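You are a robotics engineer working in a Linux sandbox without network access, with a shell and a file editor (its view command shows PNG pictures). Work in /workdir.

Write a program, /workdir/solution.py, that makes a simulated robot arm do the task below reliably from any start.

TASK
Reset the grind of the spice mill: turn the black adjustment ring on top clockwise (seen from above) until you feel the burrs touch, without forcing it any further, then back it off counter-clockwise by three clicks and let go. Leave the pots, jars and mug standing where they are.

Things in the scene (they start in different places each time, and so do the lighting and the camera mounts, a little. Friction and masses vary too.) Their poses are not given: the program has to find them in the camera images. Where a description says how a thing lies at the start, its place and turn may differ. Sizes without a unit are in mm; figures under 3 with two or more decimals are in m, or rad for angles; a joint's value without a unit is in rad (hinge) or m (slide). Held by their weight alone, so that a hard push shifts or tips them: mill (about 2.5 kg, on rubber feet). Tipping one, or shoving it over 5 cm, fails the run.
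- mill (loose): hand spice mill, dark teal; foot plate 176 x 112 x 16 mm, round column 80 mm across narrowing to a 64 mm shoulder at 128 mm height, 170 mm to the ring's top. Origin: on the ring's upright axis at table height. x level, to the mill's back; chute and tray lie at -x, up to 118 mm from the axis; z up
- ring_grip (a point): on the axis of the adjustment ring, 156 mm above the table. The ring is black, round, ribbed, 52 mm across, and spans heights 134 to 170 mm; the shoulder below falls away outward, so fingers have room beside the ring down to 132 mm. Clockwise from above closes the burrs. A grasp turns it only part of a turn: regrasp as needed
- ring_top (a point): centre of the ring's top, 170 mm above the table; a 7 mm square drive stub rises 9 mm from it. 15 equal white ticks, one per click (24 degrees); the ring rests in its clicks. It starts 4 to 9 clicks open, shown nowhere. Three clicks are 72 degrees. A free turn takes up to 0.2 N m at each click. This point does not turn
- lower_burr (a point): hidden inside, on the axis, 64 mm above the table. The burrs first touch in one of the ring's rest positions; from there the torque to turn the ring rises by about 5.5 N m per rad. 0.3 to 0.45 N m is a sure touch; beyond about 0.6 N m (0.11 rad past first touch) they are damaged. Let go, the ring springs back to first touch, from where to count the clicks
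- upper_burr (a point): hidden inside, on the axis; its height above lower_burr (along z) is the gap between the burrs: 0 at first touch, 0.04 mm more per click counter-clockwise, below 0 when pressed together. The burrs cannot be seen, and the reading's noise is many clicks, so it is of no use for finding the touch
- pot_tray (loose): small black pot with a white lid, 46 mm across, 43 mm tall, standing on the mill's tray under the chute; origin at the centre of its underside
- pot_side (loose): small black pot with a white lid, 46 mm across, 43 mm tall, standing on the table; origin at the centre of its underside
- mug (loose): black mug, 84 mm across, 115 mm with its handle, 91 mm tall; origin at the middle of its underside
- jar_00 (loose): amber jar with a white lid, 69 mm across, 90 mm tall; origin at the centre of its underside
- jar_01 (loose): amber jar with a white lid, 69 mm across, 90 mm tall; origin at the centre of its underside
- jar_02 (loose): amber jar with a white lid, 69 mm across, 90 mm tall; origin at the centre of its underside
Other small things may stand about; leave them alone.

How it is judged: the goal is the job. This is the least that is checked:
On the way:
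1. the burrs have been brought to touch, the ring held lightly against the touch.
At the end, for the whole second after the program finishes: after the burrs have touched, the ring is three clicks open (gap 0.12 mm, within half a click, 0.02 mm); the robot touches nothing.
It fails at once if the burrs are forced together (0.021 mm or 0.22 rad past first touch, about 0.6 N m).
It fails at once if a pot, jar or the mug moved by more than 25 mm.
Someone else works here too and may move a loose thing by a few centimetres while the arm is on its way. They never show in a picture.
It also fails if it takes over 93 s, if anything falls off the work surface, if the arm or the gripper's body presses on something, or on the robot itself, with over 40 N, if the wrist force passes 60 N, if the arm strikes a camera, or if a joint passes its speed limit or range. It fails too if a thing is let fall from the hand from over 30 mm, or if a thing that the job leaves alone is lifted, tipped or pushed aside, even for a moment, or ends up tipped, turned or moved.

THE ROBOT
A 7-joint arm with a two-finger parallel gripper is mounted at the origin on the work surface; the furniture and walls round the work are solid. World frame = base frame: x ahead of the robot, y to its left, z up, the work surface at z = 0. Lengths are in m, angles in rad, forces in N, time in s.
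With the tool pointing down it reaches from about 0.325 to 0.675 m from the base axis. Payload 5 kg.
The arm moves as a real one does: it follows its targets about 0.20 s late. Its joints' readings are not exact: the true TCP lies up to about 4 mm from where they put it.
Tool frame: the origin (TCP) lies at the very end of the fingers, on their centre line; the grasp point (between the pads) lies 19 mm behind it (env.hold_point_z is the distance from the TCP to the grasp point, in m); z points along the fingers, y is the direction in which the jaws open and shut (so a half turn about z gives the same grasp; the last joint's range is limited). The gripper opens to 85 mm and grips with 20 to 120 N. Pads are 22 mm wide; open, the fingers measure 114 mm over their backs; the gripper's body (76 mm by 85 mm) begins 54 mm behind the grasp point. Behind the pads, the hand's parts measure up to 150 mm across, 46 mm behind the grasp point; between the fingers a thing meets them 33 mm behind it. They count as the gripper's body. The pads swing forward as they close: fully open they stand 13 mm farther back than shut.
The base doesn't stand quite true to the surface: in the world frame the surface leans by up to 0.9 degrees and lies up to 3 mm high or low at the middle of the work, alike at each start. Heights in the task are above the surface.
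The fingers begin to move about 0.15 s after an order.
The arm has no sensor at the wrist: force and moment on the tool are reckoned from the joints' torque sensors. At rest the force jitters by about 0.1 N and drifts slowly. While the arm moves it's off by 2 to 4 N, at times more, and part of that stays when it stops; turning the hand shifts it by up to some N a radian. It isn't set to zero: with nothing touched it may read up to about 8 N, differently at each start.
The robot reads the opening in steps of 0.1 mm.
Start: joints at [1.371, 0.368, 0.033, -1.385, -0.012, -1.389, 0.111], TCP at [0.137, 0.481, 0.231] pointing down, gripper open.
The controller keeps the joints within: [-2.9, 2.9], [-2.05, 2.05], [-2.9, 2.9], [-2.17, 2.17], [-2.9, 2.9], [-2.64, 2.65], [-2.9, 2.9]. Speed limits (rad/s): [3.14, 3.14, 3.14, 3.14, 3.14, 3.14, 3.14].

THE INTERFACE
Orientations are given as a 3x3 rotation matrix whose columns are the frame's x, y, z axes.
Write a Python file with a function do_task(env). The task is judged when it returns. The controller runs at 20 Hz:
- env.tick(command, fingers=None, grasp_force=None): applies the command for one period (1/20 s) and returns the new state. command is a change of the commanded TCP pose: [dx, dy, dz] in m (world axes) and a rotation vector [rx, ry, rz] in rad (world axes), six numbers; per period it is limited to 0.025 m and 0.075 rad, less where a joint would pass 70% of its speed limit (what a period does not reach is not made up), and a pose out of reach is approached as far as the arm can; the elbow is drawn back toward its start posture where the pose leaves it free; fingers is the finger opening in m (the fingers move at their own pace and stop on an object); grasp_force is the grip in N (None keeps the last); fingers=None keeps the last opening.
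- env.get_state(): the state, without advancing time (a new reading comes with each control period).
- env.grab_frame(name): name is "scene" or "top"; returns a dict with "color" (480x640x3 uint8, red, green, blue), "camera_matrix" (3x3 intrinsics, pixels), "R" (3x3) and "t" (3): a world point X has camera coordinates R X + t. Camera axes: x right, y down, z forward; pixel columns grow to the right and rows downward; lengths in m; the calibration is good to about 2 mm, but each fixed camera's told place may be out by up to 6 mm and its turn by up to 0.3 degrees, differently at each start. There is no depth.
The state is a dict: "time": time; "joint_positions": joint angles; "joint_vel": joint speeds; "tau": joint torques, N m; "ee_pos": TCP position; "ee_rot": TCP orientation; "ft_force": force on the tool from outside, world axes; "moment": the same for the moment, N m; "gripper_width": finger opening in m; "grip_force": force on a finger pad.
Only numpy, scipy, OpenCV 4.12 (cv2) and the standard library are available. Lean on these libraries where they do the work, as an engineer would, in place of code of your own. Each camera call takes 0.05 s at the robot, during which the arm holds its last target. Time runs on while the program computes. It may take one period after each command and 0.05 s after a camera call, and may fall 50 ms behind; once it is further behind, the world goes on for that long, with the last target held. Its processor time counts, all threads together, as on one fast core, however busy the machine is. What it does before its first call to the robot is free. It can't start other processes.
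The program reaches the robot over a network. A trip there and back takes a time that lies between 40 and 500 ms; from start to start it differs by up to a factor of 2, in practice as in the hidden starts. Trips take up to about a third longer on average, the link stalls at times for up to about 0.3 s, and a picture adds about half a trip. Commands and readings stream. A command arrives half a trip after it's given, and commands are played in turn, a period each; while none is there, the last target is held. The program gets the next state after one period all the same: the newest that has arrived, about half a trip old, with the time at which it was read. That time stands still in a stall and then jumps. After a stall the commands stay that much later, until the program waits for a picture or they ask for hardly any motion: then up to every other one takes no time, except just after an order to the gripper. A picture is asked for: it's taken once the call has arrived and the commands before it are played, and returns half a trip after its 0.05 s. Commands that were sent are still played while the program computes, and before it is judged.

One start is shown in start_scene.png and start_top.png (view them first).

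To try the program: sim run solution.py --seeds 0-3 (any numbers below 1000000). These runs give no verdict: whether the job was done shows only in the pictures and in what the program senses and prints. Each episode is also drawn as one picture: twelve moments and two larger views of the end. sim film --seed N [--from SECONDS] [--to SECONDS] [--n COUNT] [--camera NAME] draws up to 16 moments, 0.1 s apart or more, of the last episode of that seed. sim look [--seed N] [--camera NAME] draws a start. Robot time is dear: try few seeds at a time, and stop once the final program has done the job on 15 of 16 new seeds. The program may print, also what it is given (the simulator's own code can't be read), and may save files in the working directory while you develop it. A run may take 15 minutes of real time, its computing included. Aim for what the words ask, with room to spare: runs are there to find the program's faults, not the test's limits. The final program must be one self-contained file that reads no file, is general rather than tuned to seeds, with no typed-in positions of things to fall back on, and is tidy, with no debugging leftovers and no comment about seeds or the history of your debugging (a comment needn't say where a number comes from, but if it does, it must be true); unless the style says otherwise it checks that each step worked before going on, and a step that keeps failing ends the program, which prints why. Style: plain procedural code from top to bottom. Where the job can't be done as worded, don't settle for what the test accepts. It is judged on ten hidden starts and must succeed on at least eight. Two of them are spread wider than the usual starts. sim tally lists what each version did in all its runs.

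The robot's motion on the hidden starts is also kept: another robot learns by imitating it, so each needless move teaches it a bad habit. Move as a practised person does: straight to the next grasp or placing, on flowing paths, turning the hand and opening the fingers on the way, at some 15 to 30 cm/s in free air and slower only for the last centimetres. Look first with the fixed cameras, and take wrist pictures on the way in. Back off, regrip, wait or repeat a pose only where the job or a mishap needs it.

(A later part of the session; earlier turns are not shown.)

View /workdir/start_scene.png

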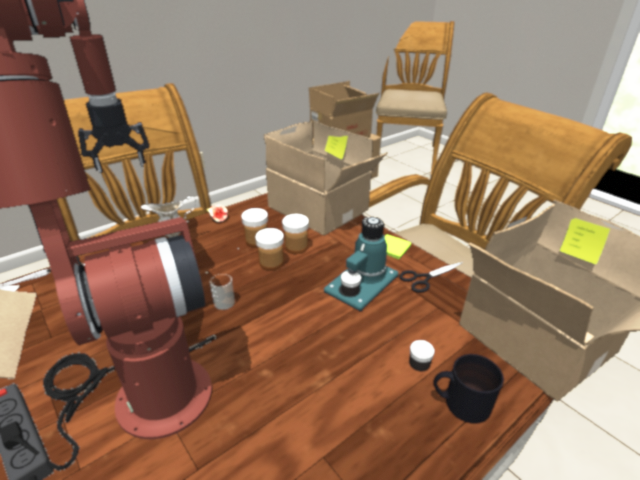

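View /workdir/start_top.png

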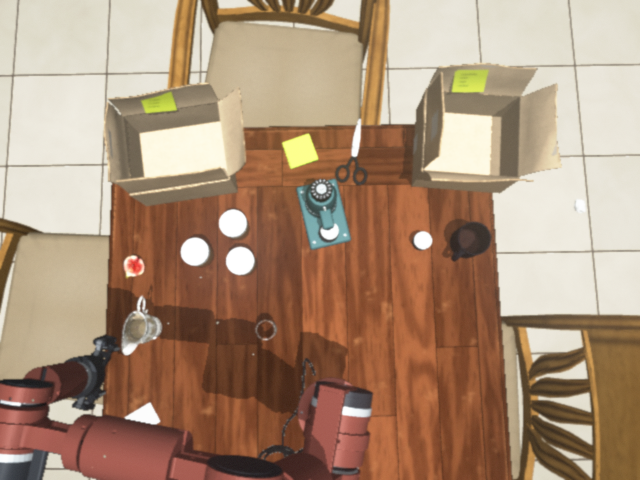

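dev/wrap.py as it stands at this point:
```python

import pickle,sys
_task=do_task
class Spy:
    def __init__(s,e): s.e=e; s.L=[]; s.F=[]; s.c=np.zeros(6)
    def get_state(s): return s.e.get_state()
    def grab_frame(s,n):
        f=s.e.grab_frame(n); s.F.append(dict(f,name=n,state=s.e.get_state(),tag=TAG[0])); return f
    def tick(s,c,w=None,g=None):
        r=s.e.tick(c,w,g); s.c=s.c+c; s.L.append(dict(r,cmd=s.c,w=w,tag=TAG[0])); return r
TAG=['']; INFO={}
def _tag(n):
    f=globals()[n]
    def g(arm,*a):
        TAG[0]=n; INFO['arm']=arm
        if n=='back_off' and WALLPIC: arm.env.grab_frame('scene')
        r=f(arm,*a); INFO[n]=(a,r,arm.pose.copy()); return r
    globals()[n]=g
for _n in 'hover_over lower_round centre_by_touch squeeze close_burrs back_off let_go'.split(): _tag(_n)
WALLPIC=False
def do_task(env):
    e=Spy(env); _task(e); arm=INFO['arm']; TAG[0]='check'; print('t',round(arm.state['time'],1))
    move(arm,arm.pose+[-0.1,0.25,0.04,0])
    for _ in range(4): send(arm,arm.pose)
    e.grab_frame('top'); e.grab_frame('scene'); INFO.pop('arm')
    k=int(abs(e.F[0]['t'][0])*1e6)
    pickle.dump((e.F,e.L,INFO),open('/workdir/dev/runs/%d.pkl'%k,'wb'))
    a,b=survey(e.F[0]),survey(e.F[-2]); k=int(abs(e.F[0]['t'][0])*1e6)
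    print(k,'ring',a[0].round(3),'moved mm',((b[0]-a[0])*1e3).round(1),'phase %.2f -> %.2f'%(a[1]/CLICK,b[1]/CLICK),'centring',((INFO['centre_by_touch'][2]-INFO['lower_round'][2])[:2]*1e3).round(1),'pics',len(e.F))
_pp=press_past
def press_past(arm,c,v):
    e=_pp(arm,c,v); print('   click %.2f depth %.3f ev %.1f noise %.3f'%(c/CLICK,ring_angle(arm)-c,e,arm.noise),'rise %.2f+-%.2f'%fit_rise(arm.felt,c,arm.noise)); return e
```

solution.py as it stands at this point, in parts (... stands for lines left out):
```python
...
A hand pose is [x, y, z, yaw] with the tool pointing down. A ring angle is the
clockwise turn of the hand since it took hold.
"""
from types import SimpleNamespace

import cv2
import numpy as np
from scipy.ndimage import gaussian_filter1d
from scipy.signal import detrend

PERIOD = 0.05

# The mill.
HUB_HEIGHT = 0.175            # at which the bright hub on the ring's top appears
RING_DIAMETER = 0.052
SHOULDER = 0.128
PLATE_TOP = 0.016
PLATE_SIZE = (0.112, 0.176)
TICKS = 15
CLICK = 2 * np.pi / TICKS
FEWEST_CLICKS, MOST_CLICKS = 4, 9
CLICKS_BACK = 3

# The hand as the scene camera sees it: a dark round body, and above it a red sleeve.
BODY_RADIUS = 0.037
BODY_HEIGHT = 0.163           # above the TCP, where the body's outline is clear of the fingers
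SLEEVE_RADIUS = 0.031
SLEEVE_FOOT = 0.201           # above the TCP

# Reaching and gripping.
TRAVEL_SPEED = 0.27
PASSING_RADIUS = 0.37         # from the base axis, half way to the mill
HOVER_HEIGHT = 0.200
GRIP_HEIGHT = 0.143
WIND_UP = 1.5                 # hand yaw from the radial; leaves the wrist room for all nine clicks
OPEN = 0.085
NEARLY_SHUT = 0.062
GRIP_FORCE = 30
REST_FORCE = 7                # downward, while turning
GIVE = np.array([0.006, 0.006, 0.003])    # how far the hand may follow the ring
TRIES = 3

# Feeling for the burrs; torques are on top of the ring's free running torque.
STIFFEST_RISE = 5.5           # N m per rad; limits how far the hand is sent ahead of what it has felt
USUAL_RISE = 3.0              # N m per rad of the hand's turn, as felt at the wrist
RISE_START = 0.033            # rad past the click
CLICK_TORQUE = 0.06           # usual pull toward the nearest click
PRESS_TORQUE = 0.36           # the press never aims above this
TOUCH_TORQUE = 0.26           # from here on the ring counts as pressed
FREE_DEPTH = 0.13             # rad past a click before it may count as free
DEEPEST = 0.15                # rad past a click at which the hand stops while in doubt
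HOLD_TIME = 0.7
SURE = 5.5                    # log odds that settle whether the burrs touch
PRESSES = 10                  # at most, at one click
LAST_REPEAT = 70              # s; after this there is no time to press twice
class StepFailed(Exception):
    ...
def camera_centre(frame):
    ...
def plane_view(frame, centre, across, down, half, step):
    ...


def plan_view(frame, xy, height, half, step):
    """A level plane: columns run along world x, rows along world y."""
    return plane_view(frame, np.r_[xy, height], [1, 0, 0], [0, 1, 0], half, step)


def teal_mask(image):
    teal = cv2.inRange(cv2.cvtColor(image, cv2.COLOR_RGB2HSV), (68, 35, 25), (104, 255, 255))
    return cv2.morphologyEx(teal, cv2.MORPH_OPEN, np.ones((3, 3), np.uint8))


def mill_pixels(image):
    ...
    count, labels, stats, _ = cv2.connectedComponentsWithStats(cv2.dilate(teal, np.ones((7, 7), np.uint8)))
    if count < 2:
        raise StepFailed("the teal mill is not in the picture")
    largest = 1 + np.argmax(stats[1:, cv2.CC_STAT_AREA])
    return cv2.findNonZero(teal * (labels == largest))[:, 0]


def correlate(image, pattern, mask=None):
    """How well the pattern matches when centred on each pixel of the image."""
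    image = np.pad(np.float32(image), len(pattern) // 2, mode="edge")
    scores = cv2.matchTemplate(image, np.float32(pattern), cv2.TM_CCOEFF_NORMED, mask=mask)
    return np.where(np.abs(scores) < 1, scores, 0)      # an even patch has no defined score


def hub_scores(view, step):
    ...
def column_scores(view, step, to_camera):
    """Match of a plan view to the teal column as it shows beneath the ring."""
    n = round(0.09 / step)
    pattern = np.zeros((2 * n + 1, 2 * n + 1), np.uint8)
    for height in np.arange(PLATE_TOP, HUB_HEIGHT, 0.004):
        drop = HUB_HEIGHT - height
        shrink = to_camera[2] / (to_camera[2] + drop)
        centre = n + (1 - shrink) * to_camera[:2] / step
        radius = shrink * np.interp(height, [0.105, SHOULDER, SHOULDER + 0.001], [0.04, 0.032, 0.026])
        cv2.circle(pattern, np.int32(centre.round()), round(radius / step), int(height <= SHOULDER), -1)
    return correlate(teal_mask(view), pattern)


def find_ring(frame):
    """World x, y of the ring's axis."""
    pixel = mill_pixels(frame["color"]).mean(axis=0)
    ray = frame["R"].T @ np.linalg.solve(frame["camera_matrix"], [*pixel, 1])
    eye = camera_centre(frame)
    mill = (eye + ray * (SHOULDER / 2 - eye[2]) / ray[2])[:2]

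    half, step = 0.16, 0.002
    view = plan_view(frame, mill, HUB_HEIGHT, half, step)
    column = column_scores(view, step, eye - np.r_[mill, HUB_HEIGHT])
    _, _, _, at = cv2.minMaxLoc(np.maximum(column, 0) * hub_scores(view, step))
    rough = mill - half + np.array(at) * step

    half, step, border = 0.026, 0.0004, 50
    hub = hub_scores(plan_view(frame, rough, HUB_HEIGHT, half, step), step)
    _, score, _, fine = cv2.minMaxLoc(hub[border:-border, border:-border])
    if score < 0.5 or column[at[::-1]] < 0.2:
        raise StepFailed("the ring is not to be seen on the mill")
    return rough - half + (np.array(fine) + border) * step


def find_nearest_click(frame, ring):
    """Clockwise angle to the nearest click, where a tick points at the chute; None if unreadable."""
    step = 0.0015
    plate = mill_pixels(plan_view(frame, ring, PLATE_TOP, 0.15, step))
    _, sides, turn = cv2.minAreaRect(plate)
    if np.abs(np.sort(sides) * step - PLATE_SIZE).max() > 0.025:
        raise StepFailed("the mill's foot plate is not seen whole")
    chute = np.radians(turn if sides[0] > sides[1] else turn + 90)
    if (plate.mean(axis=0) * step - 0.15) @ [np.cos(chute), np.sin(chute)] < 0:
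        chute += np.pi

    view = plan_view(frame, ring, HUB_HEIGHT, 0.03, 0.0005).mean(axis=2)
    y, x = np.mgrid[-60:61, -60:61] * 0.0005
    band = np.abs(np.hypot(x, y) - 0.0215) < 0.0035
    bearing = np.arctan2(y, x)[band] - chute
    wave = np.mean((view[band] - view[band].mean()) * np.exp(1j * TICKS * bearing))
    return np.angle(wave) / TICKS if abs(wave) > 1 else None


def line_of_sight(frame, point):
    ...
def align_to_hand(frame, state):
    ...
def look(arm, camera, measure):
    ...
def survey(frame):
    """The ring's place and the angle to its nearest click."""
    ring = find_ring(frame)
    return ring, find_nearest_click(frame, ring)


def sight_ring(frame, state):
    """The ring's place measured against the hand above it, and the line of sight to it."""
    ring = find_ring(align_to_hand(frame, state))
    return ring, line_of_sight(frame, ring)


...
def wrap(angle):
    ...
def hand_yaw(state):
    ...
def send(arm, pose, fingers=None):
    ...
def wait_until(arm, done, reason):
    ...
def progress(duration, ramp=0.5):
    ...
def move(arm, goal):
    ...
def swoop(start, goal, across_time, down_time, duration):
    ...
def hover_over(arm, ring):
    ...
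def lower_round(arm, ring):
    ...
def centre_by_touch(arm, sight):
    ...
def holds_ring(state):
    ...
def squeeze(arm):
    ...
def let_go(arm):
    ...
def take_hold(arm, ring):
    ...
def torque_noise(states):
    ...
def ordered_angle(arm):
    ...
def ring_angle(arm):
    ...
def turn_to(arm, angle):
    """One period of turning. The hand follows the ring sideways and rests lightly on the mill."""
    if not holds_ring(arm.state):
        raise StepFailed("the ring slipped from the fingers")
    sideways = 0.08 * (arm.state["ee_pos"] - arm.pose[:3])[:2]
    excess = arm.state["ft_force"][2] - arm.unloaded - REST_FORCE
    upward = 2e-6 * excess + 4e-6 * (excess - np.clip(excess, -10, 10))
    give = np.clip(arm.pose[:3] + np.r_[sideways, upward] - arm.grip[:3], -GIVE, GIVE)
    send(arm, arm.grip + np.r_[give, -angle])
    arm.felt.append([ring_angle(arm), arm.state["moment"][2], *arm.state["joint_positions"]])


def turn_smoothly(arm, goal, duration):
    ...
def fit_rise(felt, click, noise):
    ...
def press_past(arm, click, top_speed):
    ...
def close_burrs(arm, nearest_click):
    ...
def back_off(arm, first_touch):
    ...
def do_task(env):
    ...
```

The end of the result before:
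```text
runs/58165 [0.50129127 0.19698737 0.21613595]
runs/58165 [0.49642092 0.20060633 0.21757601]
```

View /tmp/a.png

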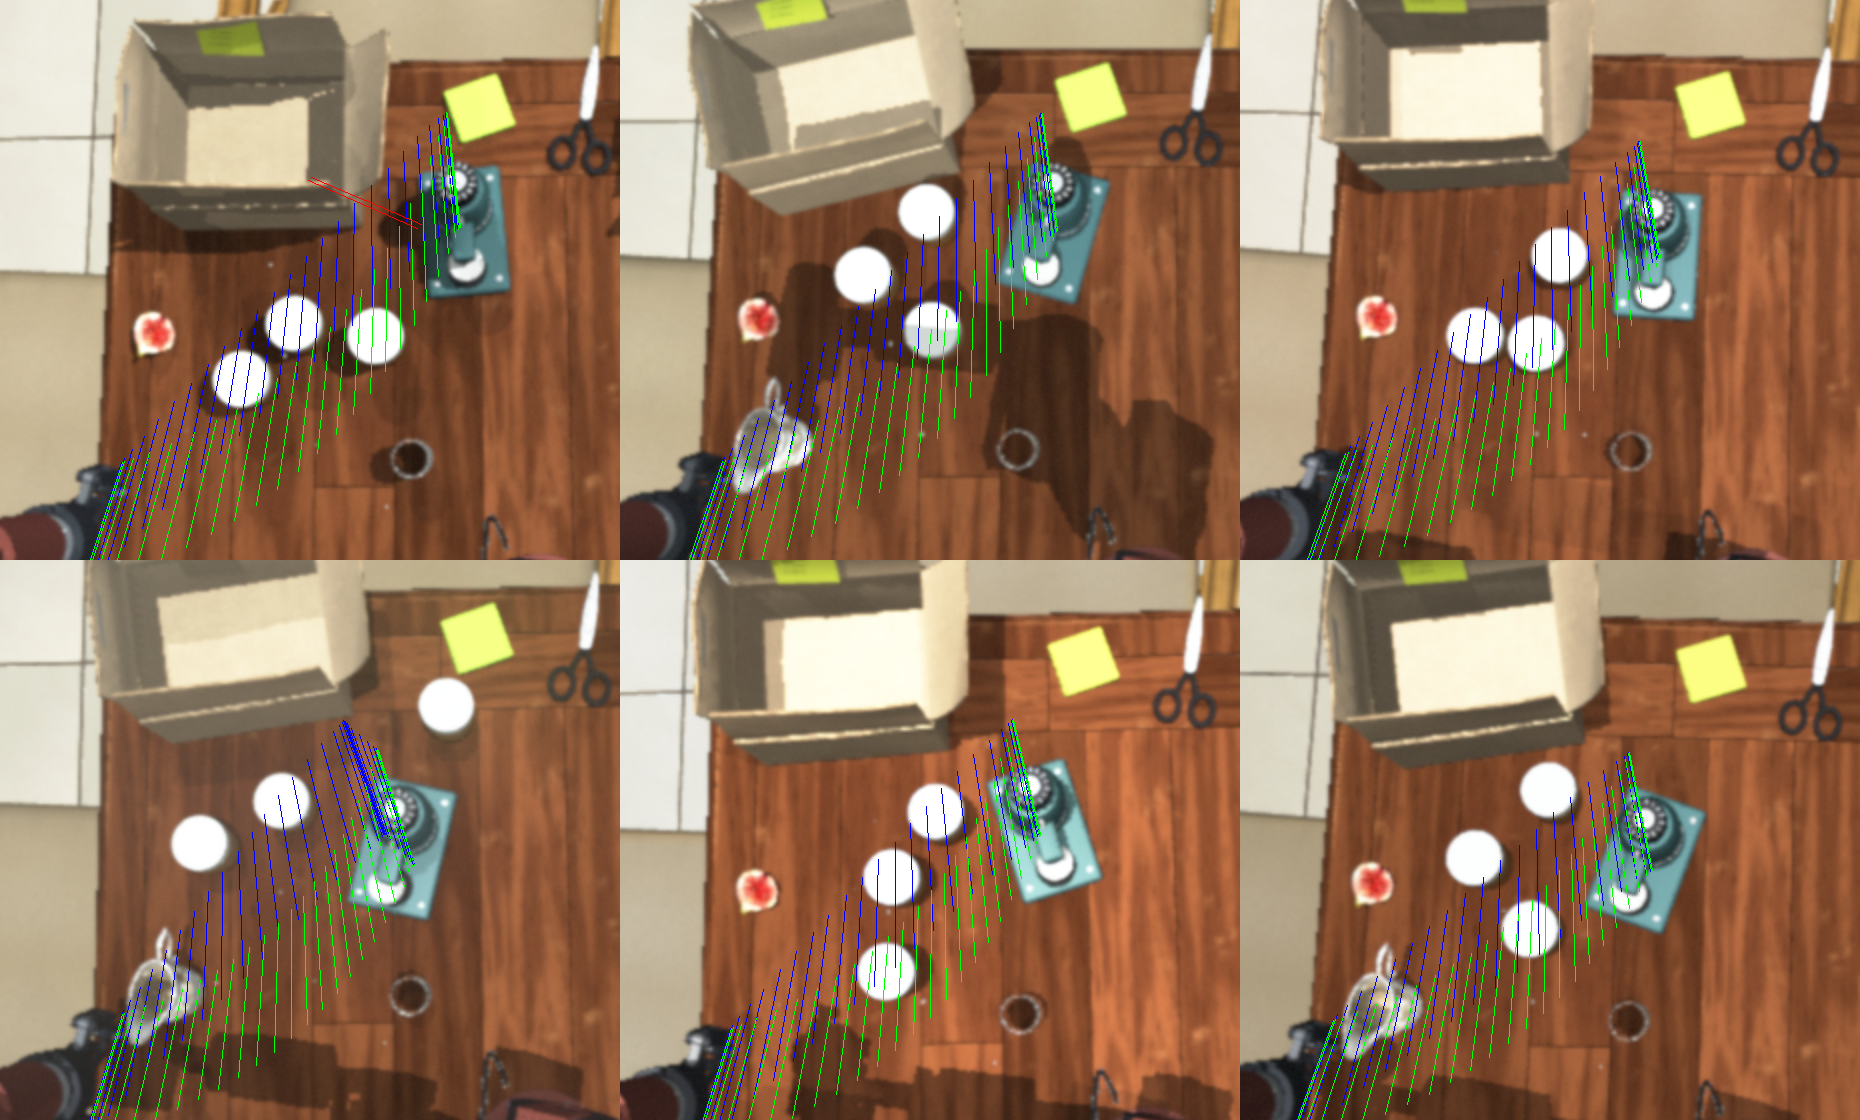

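```bash
cd /workdir; sed -i 's/USUAL_RISE = 3.0/USUAL_RISE = 2.8/; s/RISE_START = 0.033/RISE_START = 0.03 /' solution.py
python3 - <<'E'
w=open('dev/wrap.py').read()
w=w.replace("move(arm,arm.pose+[-0.1,0.25,0.04,0])","move(arm,np.r_[0.38,arm.pose[1],0.24,arm.pose[3]]); move(arm,np.r_[0.2,0.35,0.25,arm.pose[3]+0.5])")
open('dev/wrap.py','w').write(w)
E
mv dev/runs/* dev/old; cat solution.py dev/wrap.py > dev/t.py; sim run dev/t.py --seeds 300-307 > dev/final1.txt; grep -v drawn dev/final1.txt
```

```text
seed 300: stopped at 3.53 s: the program stopped with an error, or used up its computing time (3.53 s)
  peaks (forces smoothed over 0.04 s; joint_speed as a share of its limit): {'wrist_N': 0.85, 'joint_speed': 0.31}
  printed:
    Traceback (most recent call last):
      File "/workdir/dev/t.py", line 543, in do_task
        a,b=survey(e.F[0]),survey(e.F[-2]); k=int(abs(e.F[0]['t'][0])*1e6)
            ~~~~~~^^^^^^^^
      File "/workdir/dev/t.py", line 213, in survey
        return ring, find_nearest_click(frame, ring)
                     ~~~~~~~~~~~~~~~~~~^^^^^^^^^^^^^
      File "/workdir/dev/t.py", line 154, in find_nearest_click
        raise StepFailed("the mill's foot plate is not seen whole")
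    program.StepFailed: the mill's foot plate is not seen whole
    Stopped: top camera: the mill's foot plate is not seen whole.
    t 0.4
seed 301: ran (51.3 s, 0.05 s of it while the program computed)
  peaks (forces smoothed over 0.04 s; joint_speed as a share of its limit): {'wrist_N': 32.26, 'joint_speed': 0.31}
  printed:
       click 3.93 depth 0.146 ev -2.4 noise 0.133 rise -0.19+-0.52
       click 3.93 depth 0.147 ev -3.8 noise 0.133 rise -0.01+-0.36
       click 3.93 depth 0.148 ev -4.4 noise 0.133 rise 0.08+-0.30
       click 3.93 depth 0.135 ev -6.4 noise 0.133 rise 0.01+-0.27
       click 4.93 depth 0.148 ev -0.7 noise 0.133 rise 0.32+-0.48
       click 4.93 depth 0.147 ev -1.7 noise 0.133 rise 0.27+-0.34
       click 4.93 depth 0.147 ev -2.6 noise 0.133 rise 0.26+-0.29
       click 4.93 depth 0.145 ev -3.2 noise 0.133 rise 0.25+-0.26
       click 4.93 depth 0.145 ev -3.6 noise 0.133 rise 0.26+-0.24
       click 4.93 depth 0.145 ev -3.0 noise 0.133 rise 0.32+-0.22
       click 4.93 depth 0.144 ev -3.7 noise 0.133 rise 0.30+-0.21
       click 4.93 depth 0.134 ev -7.7 noise 0.133 rise 0.14+-0.21
       click 5.93 depth 0.146 ev 0.5 noise 0.133 rise 0.58+-0.48
       click 5.93 depth 0.145 ev 1.9 noise 0.133 rise 0.70+-0.35
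       click 5.93 depth 0.144 ev 0.5 noise 0.133 rise 0.51+-0.29
       click 5.93 depth 0.144 ev 4.0 noise 0.133 rise 0.74+-0.26
       click 5.93 depth 0.144 ev 4.2 noise 0.133 rise 0.71+-0.24
       click 5.93 depth 0.144 ev 4.9 noise 0.133 rise 0.72+-0.22
       click 5.93 depth 0.144 ev 5.4 noise 0.133 rise 0.71+-0.21
       click 5.93 depth 0.145 ev 8.7 noise 0.133 rise 0.83+-0.20
    The burrs touch after 5.9 clicks.
    Done: the ring is 3 clicks open.
    t 46.0
    64397 ring [ 0.482 -0.159] moved mm [-0.4 -0. ] phase -0.07 -> -0.01 centring [-5.3 -3.9] pics 4
seed 302: ran (26.25 s)
  peaks (forces smoothed over 0.04 s; joint_speed as a share of its limit): {'wrist_N': 28.89, 'joint_speed': 0.3}
  printed:
       click 3.30 depth 0.132 ev -23.2 noise 0.030 rise -0.02+-0.16
       click 4.30 depth 0.136 ev -14.7 noise 0.030 rise 0.14+-0.15
       click 5.30 depth 0.132 ev -27.1 noise 0.030 rise -0.15+-0.15
       click 6.30 depth 0.130 ev -15.3 noise 0.030 rise 0.11+-0.15
       click 7.30 depth 0.135 ev -28.6 noise 0.030 rise -0.16+-0.15
       click 8.30 depth 0.149 ev 25.7 noise 0.030 rise 0.92+-0.13
    The burrs touch after 8.3 clicks.
    Done: the ring is 3 clicks open.
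    t 21.3
    31240 ring [0.498 0.   ] moved mm [ 0.1 -0.3] phase 0.30 -> -0.01 centring [-1.9 -1.9] pics 4
seed 303: ran (26.48 s)
  peaks (forces smoothed over 0.04 s; joint_speed as a share of its limit): {'wrist_N': 28.51, 'joint_speed': 0.3}
  printed:
       click 4.27 depth 0.147 ev -4.0 noise 0.066 rise 0.16+-0.28
       click 4.27 depth 0.147 ev -4.9 noise 0.066 rise 0.27+-0.20
       click 4.27 depth 0.131 ev -10.8 noise 0.066 rise 0.13+-0.18
       click 5.27 depth 0.146 ev -6.3 noise 0.066 rise 0.04+-0.26
       click 6.27 depth 0.136 ev -8.0 noise 0.066 rise -0.44+-0.28
       click 7.27 depth 0.150 ev 7.3 noise 0.066 rise 0.97+-0.26
    The burrs touch after 7.3 clicks.
    Done: the ring is 3 clicks open.
    t 21.4
    47466 ring [ 0.47  -0.126] moved mm [ 0.2 -0.1] phase 0.27 -> -0.01 centring [-7.4 -5.8] pics 4
seed 304: ran (11.99 s)
  peaks (forces smoothed over 0.04 s; joint_speed as a share of its limit): {'wrist_N': 15.13, 'joint_speed': 0.3}
  printed:
    Stopped: the ring slipped from the fingers.
    t 7.4
    33951 ring [0.466 0.046] moved mm [ 0.2 -0.3] phase 0.22 -> 0.21 centring [0. 0.] pics 4
seed 305: ran (22.57 s)
  peaks (forces smoothed over 0.04 s; joint_speed as a share of its limit): {'wrist_N': 34.9, 'joint_speed': 0.3}
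  printed:
       click 3.65 depth 0.134 ev -14.4 noise 0.053 rise -0.27+-0.25
       click 4.65 depth 0.137 ev -6.9 noise 0.053 rise 0.07+-0.24
       click 5.65 depth 0.148 ev 5.2 noise 0.053 rise 0.73+-0.22
       click 5.65 depth 0.151 ev 22.4 noise 0.053 rise 1.07+-0.16
    The burrs touch after 5.6 clicks.
    Done: the ring is 3 clicks open.
    t 17.9
    24676 ring [0.494 0.014] moved mm [ 0.1 -0.2] phase -0.35 -> -0.01 centring [-1.2 -1.2] pics 4
seed 306: ran (27.78 s, 0.06 s of it while the program computed)
  peaks (forces smoothed over 0.04 s; joint_speed as a share of its limit): {'wrist_N': 32.98, 'joint_speed': 0.3}
  printed:
       click 3.54 depth 0.134 ev -9.6 noise 0.076 rise -0.26+-0.34
       click 4.54 depth 0.134 ev -5.9 noise 0.076 rise -0.37+-0.33
       click 5.54 depth 0.149 ev -1.8 noise 0.076 rise 0.30+-0.30
       click 5.54 depth 0.133 ev -8.3 noise 0.076 rise 0.05+-0.22
       click 6.54 depth 0.145 ev -5.9 noise 0.076 rise -0.05+-0.30
       click 7.54 depth 0.132 ev -6.0 noise 0.076 rise -0.53+-0.33
       click 8.54 depth 0.139 ev 6.6 noise 0.076 rise 1.35+-0.31
    The burrs touch after 8.5 clicks.
    Done: the ring is 3 clicks open.
    t 22.9
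    20224 ring [ 0.433 -0.09 ] moved mm [-0.9 -0.5] phase -0.46 -> -0.02 centring [-2.9 -2.6] pics 4
seed 307: ran (24.58 s)
  peaks (forces smoothed over 0.04 s; joint_speed as a share of its limit): {'wrist_N': 24.89, 'joint_speed': 0.3}
  printed:
       click 3.64 depth 0.131 ev -6.8 noise 0.093 rise -0.03+-0.42
       click 4.64 depth 0.148 ev 0.0 noise 0.093 rise 0.47+-0.37
       click 4.64 depth 0.149 ev 0.7 noise 0.093 rise 0.51+-0.26
       click 4.64 depth 0.149 ev 3.0 noise 0.093 rise 0.62+-0.22
       click 4.64 depth 0.151 ev 5.6 noise 0.093 rise 0.69+-0.20
    The burrs touch after 4.6 clicks.
    Done: the ring is 3 clicks open.
    t 19.9
    38774 ring [0.544 0.089] moved mm [ 0.3 -0.3] phase -0.36 -> 0.01 centring [2.2 2.3] pics 4
8 run
```

```bash
cd /workdir; P=$(sim look --seed 300 --camera top | cut -d' ' -f2); Q=$(sim look --seed 300 | cut -d' ' -f2); python3 - $P $Q <<'E'
import pickle,sys; sys.path.insert(0,'.'); from solution import *
R=[]
for p in sys.argv[1:]:
    im=cv2.imread(p); m=teal_mask(im[:,:,::-1].copy()); R.append(np.hstack([im,np.dstack([m]*3)]))
cv2.imwrite('/tmp/a.png',np.vstack(R)); print(sys.argv)
F,L,I=pickle.load(open('dev/runs/33951.pkl','rb'))
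for s in L:
    if 5<s['time']<6.8: print(s['tag'],round(s['time'],2),s['w'],round(s['gripper_width'],4),round(s['grip_force'],1),s['ft_force'].round(1))
E
python3 dev/p16.py $(ls dev/runs/* | grep -v 33951) | cut -c1-115
```

View /tmp/a.png

```text
['-', '/workdir/pics/look_13.png', '/workdir/pics/look_14.png']
centre_by_touch 5.03 0.05744999999999996 0.0592 0.0 [ 1.7 -0.8  1.1]
centre_by_touch 5.08 0.057099999999999956 0.0588 0.0 [ 1.8 -0.8  1. ]
centre_by_touch 5.12 0.05674999999999995 0.0585 0.0 [ 1.8 -0.7  1.1]
centre_by_touch 5.17 0.05639999999999995 0.0582 0.0 [ 1.8 -0.9  0.7]
centre_by_touch 5.22 0.05604999999999995 0.0579 0.0 [ 1.9 -0.6  0.6]
centre_by_touch 5.28 0.055699999999999944 0.0574 0.0 [ 1.7 -1.   0.3]
centre_by_touch 5.33 0.05534999999999994 0.0571 0.0 [ 1.6 -1.1  0.5]
centre_by_touch 5.38 0.05499999999999994 0.0568 0.0 [ 1.8 -1.1  0.5]
centre_by_touch 5.42 0.054649999999999935 0.0564 0.0 [ 2.  -1.1  0.4]
centre_by_touch 5.47 0.05429999999999993 0.0561 0.0 [ 1.9 -1.   0.4]
centre_by_touch 5.53 0.05394999999999993 0.0558 0.0 [ 2.1 -0.9  0.4]
centre_by_touch 5.58 0.053599999999999925 0.0553 0.0 [ 2.1 -0.8  0.4]
centre_by_touch 5.62 0.05324999999999992 0.055 0.0 [ 2.1 -0.9  0.4]
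centre_by_touch 5.67 0.05289999999999992 0.0547 0.0 [ 2.  -1.   0.2]
centre_by_touch 5.72 0.052549999999999916 0.0543 0.0 [ 2.  -0.9  0.3]
centre_by_touch 5.78 0.05219999999999991 0.054 0.0 [ 2.1 -1.   0.2]
centre_by_touch 5.83 0.05184999999999991 0.0536 0.0 [ 2.  -0.9  0.1]
centre_by_touch 5.88 0.05149999999999991 0.0532 0.1 [ 1.7 -1.1  0.4]
centre_by_touch 5.92 0.051149999999999904 0.0529 1.2 [-0.3 -1.   2.3]
squeeze 5.97 0.05191 0.0526 2.1 [-2.1 -1.1  4.4]
squeeze 6.03 0.0504325 0.0523 3.1 [-4.2 -1.1  6.5]
squeeze 6.08 0.048955 0.0519 4.1 [-6.2 -1.1  8.6]
squeeze 6.12 0.0474775 0.0517 8.7 [-6.8 -1.1  9.8]
squeeze 6.17 0.046 0.0515 16.0 [-7.3 -0.9 10.3]
squeeze 6.22 None 0.0519 3.4 [-4.6 -1.1  7.6]
let_go 6.28 0.085 0.0512 29.4 [-8.  -0.7 10.9]
let_go 6.33 None 0.0512 29.5 [-7.2 -0.9 12.1]
let_go 6.38 None 0.0512 29.5 [-6.7 -0.7 12. ]
let_go 6.42 None 0.0512 29.6 [-6.3 -0.5 13.1]
let_go 6.47 None 0.0512 29.7 [-6.  -0.4 13.7]
let_go 6.53 None 0.0558 0.0 [ 2.4 -0.9  1. ]
let_go 6.58 None 0.0629 0.0 [ 2.1 -0.9  0.7]
let_go 6.62 None 0.0701 0.0 [ 2.  -1.   0.8]
let_go 6.67 None 0.0768 0.0 [ 1.8 -0.9  0.8]
let_go 6.72 None 0.0833 0.0 [ 1.7 -0.9  0.8]
let_go 6.78 None 0.0849 0.0 [ 1.5 -1.   0.8]
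dev/runs/20224.pkl nz 0.076 slope 3.37+-0.64 det 0.066 fr 0.025 maxd 0.139 T 0.37 held 1.6s Fz -9 34 q7 2.28 lids m
dev/runs/24676.pkl nz 0.053 slope 3.29+-0.32 det 0.041 fr 0.028 maxd 0.151 T 0.40 held 2.5s Fz -5 35 q7 1.07 lids m
dev/runs/31240.pkl nz 0.030 slope 2.98+-0.24 det 0.056 fr 0.071 maxd 0.149 T 0.38 held 1.7s Fz -5 27 q7 2.19 lids m
dev/runs/38774.pkl nz 0.093 slope 1.71+-0.43 det 0.053 fr 0.017 maxd 0.151 T 0.22 held 4.7s Fz -6 25 q7 0.68 lids m
dev/runs/47466.pkl nz 0.066 slope 3.00+-0.52 det 0.069 fr 0.031 maxd 0.150 T 0.37 held 1.7s Fz -7 28 q7 1.75 lids m
Traceback (most recent call last):
  File "/workdir/dev/p16.py", line 9, in <module>
    F,L,I=pickle.load(open(p,'rb')); nz=torque_noise([s for s in L if s['tag'] in('hover_over','lower_round')])
                                        ~~~~~~~~~~~~^^^^^^^^^^^^^^^^^^^^^^^^^^^^^^^^^^^^^^^^^^^^^^^^^^^^^^^^^^^
  File "/workdir/solution.py", line 376, in torque_noise
    return max(1.1 * np.std(detrend(list(torques.values()))), 0.025)
                            ~~~~~~~^^^^^^^^^^^^^^^^^^^^^^^^
ValueError: cannot reshape array of size 0 into shape (0,newaxis)
```

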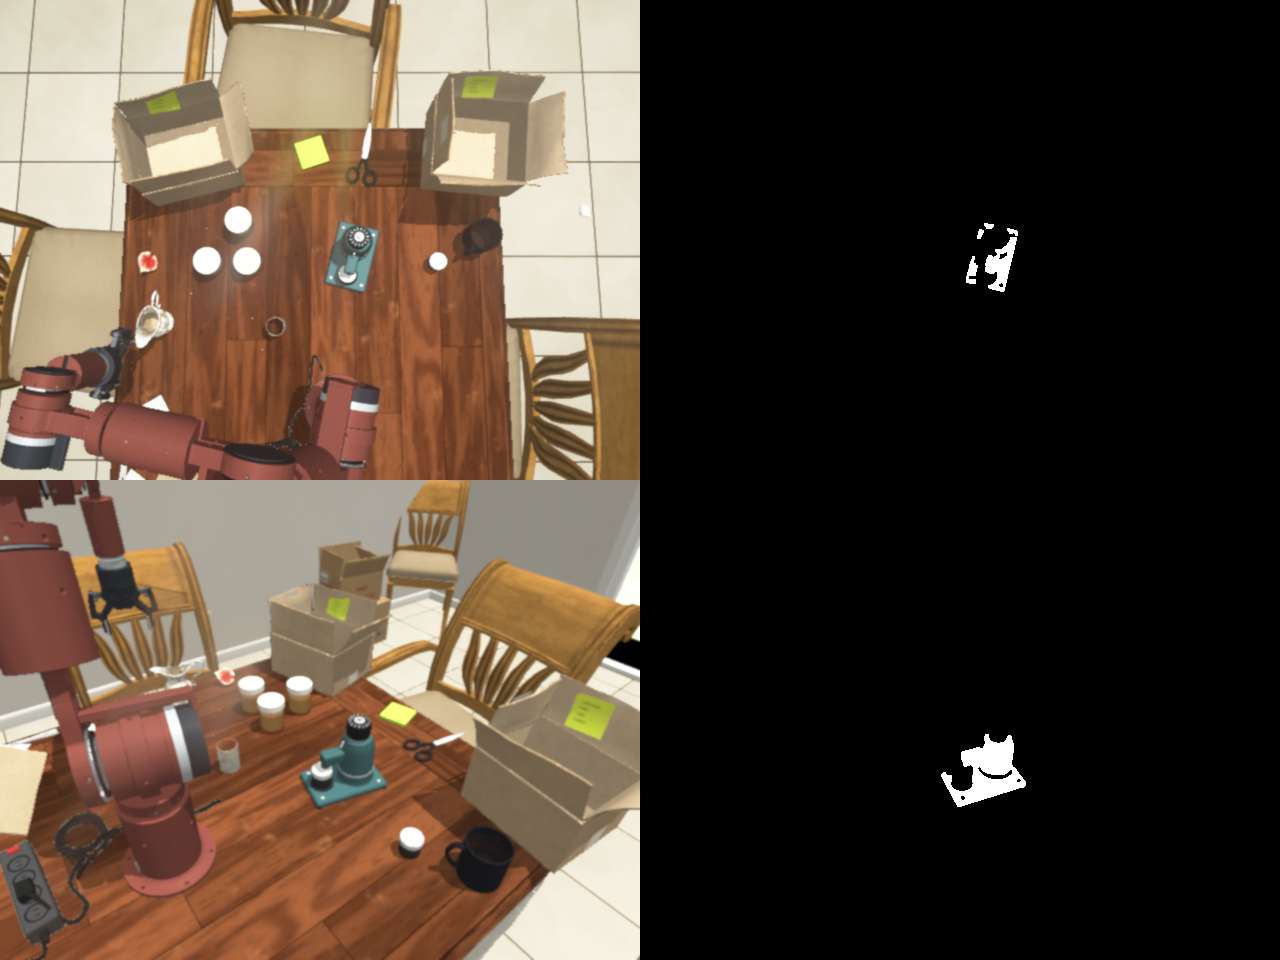

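```bash
cd /workdir; cp solution.py dev/prev.py; python3 - <<'E'
s=open('solution.py').read()
def rep(a,b):
    global s
    assert a in s,a; s=s.replace(a,b)
def cut(a,b,new):
    global s
    i=s.index(a); j=s.index(b,i); s=s[:i]+new+s[j:]
cut("def teal_mask","def correlate",'''def tealness(view):
    """Positive on the mill, about zero on black, grey and white, negative on the wood."""
    red, green, blue = np.moveaxis(np.float32(view), 2, 0)
    return np.minimum(green, blue) - red


''')
rep("correlate(teal_mask(view), pattern)","correlate(np.clip(tealness(view), -15, 25), pattern)")
cut("def find_ring","    half, step, border",'''def find_ring(frame, near, half):
    """World x, y of the ring's axis, sought within half a square's side of a place."""
    step = 0.002
    view = plan_view(frame, near, HUB_HEIGHT, half, step)
    column = column_scores(view, step, camera_centre(frame) - np.r_[near, HUB_HEIGHT])
    _, _, _, at = cv2.minMaxLoc(np.maximum(column, 0) * hub_scores(view, step) ** 3)
    rough = near - half + np.array(at) * step

''')
cut("def find_nearest_click","    view = plan_view(frame, ring, HUB_HEIGHT, 0.03",'''def find_chute(frame, ring):
    """Bearing of the chute from the ring: the one that best fits the foot plate's edges."""
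    half, step = 0.15, 0.0015
    teal = np.clip(tealness(plan_view(frame, ring, PLATE_TOP, half, step)), -50, 20)
    along = np.linspace(-0.9, 0.9, 25)
    outward = np.arange(-0.008, 0.008, 0.001)[:, None]
    side = PLATE_REACH * (1 + along) / 2 + 1j * (PLATE_WIDTH / 2 + outward)
    edges = np.array([side, side.conj(), PLATE_REACH + outward + 1j * along * PLATE_WIDTH / 2])

    def contrast(bearing):
        at = (edges * np.exp(1j * bearing) + half * (1 + 1j)) / step
        profiles = map_coordinates(teal, [at.imag, at.real], order=1).mean(axis=2)
        return (profiles[:, :-3] - profiles[:, 3:]).max(axis=1).sum()

    rough = max(np.arange(0, 2 * np.pi, 0.05), key=contrast)
    bearings = np.linspace(-0.05, 0.05, 21)
    fit = np.polyfit(bearings, [contrast(rough + b) for b in bearings], 4)
    return rough + bearings[np.polyval(fit, bearings).argmax()]


def find_nearest_click(frame, ring):
    """Clockwise angle to the nearest click, where a tick points at the chute; None if unreadable."""
''')
rep("[band] - chute","[band] - find_chute(frame, ring)")
rep("import gaussian_filter1d","import gaussian_filter1d, map_coordinates")
rep("PLATE_SIZE = (0.112, 0.176)","PLATE_WIDTH = 0.112\nPLATE_REACH = 0.118           # from the ring's axis, under the chute")
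rep("    ring = find_ring(frame)\n","    ring = find_ring(frame, np.array([np.mean(REACH), 0]), REACH[1] - REACH[0])\n")
rep('''"""The ring's place and the angle''','''"""The ring's place in the reach ahead of the robot, and the angle''')
rep("find_ring(align_to_hand(frame, state))",'find_ring(align_to_hand(frame, state), state["ee_pos"][:2], 0.15)')
rep("TRAVEL_SPEED =","REACH = (0.325, 0.675)\nTRAVEL_SPEED =")
rep("NEARLY_SHUT = 0.062","NEARLY_SHUT = 0.064")
rep("    if not holds_ring(arm.state):\n","    if not any(map(holds_ring, arm.history[-10:])):\n")
open('solution.py','w').write(s)
E
mkdir -p dev/looks; for s in 300 $(seq 400 470); do for c in top scene; do mv $(sim look --seed $s --camera $c | cut -d' ' -f2) dev/looks/${c}_$s.png; done; done
cat > dev/p19.py <<'E'
import pickle,glob,sys,time; sys.path[:0]=['.','dev']; from solution import *; import prev
D=[];E=[]
for p in glob.glob('dev/runs/*')+glob.glob('dev/old/*'):
    F=pickle.load(open(p,'rb'))[0]; H=[f for f in F if f['tag']=='hover_over']
    t=time.process_time(); a=survey(F[0]); t=time.process_time()-t
    if not H: print(a,t); continue
    b=prev.survey(F[0]); D.append(wrap(15*(a[1]-b[1]))/15); E+=[np.linalg.norm(a[0]-b[0])]+[np.linalg.norm(sight_ring(f,f['state'])[0]-prev.sight_ring(f,f['state'])[0]) for f in H]
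print(np.round(D,3),max(E))
F=pickle.load(open('dev/probe_59070.pkl','rb'))[0]
for c,o in(('top','a'),('scene','b')):
    I=[]
    for p in sorted(glob.glob('dev/looks/top_*')):
        g=lambda c:dict(F[c],color=cv2.imread(p.replace('top',c))[:,:,::-1].copy()); f=g('top'); ok=1
        try:
            r,ph=survey(f)
            if ph is None: print(p,'no ticks')
            if c=='scene': f=g(c); r=find_ring(f,r,.15)
        except StepFailed as e: print(p,c,e); ok=0
        v=plan_view(f,r,.175,.11,.0015)[...,::-1].copy(); cv2.circle(v,(73,73),18,(0,255*ok,255-255*ok))
        if c=='top': b=find_chute(f,r); cv2.line(v,np.int32(73+20*np.r_[np.cos(b),np.sin(b)]),np.int32(73+70*np.r_[np.cos(b),np.sin(b)]),(0,255,255))
        I.append(v)
    cv2.imwrite(f'/tmp/{o}.png',np.vstack([np.hstack(I[i:i+12]) for i in range(0,72,12)]))
E
python3 dev/p19.py
```

View /tmp/a.png

View /tmp/b.png

```text
(array([ 0.4244, -0.0464]), np.float64(-0.19954910711259874)) 0.06887348699999984
[-0.006  0.001  0.004  0.003 -0.005 -0.004 -0.004 -0.003  0.001 -0.
 -0.005 -0.001  0.    -0.005 -0.009  0.002  0.011 -0.002 -0.003 -0.001
 -0.003  0.004  0.002 -0.005 -0.002  0.003  0.004 -0.004 -0.006 -0.
  0.002 -0.003  0.    -0.003 -0.003  0.   ] 0.0005390162958517071
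```

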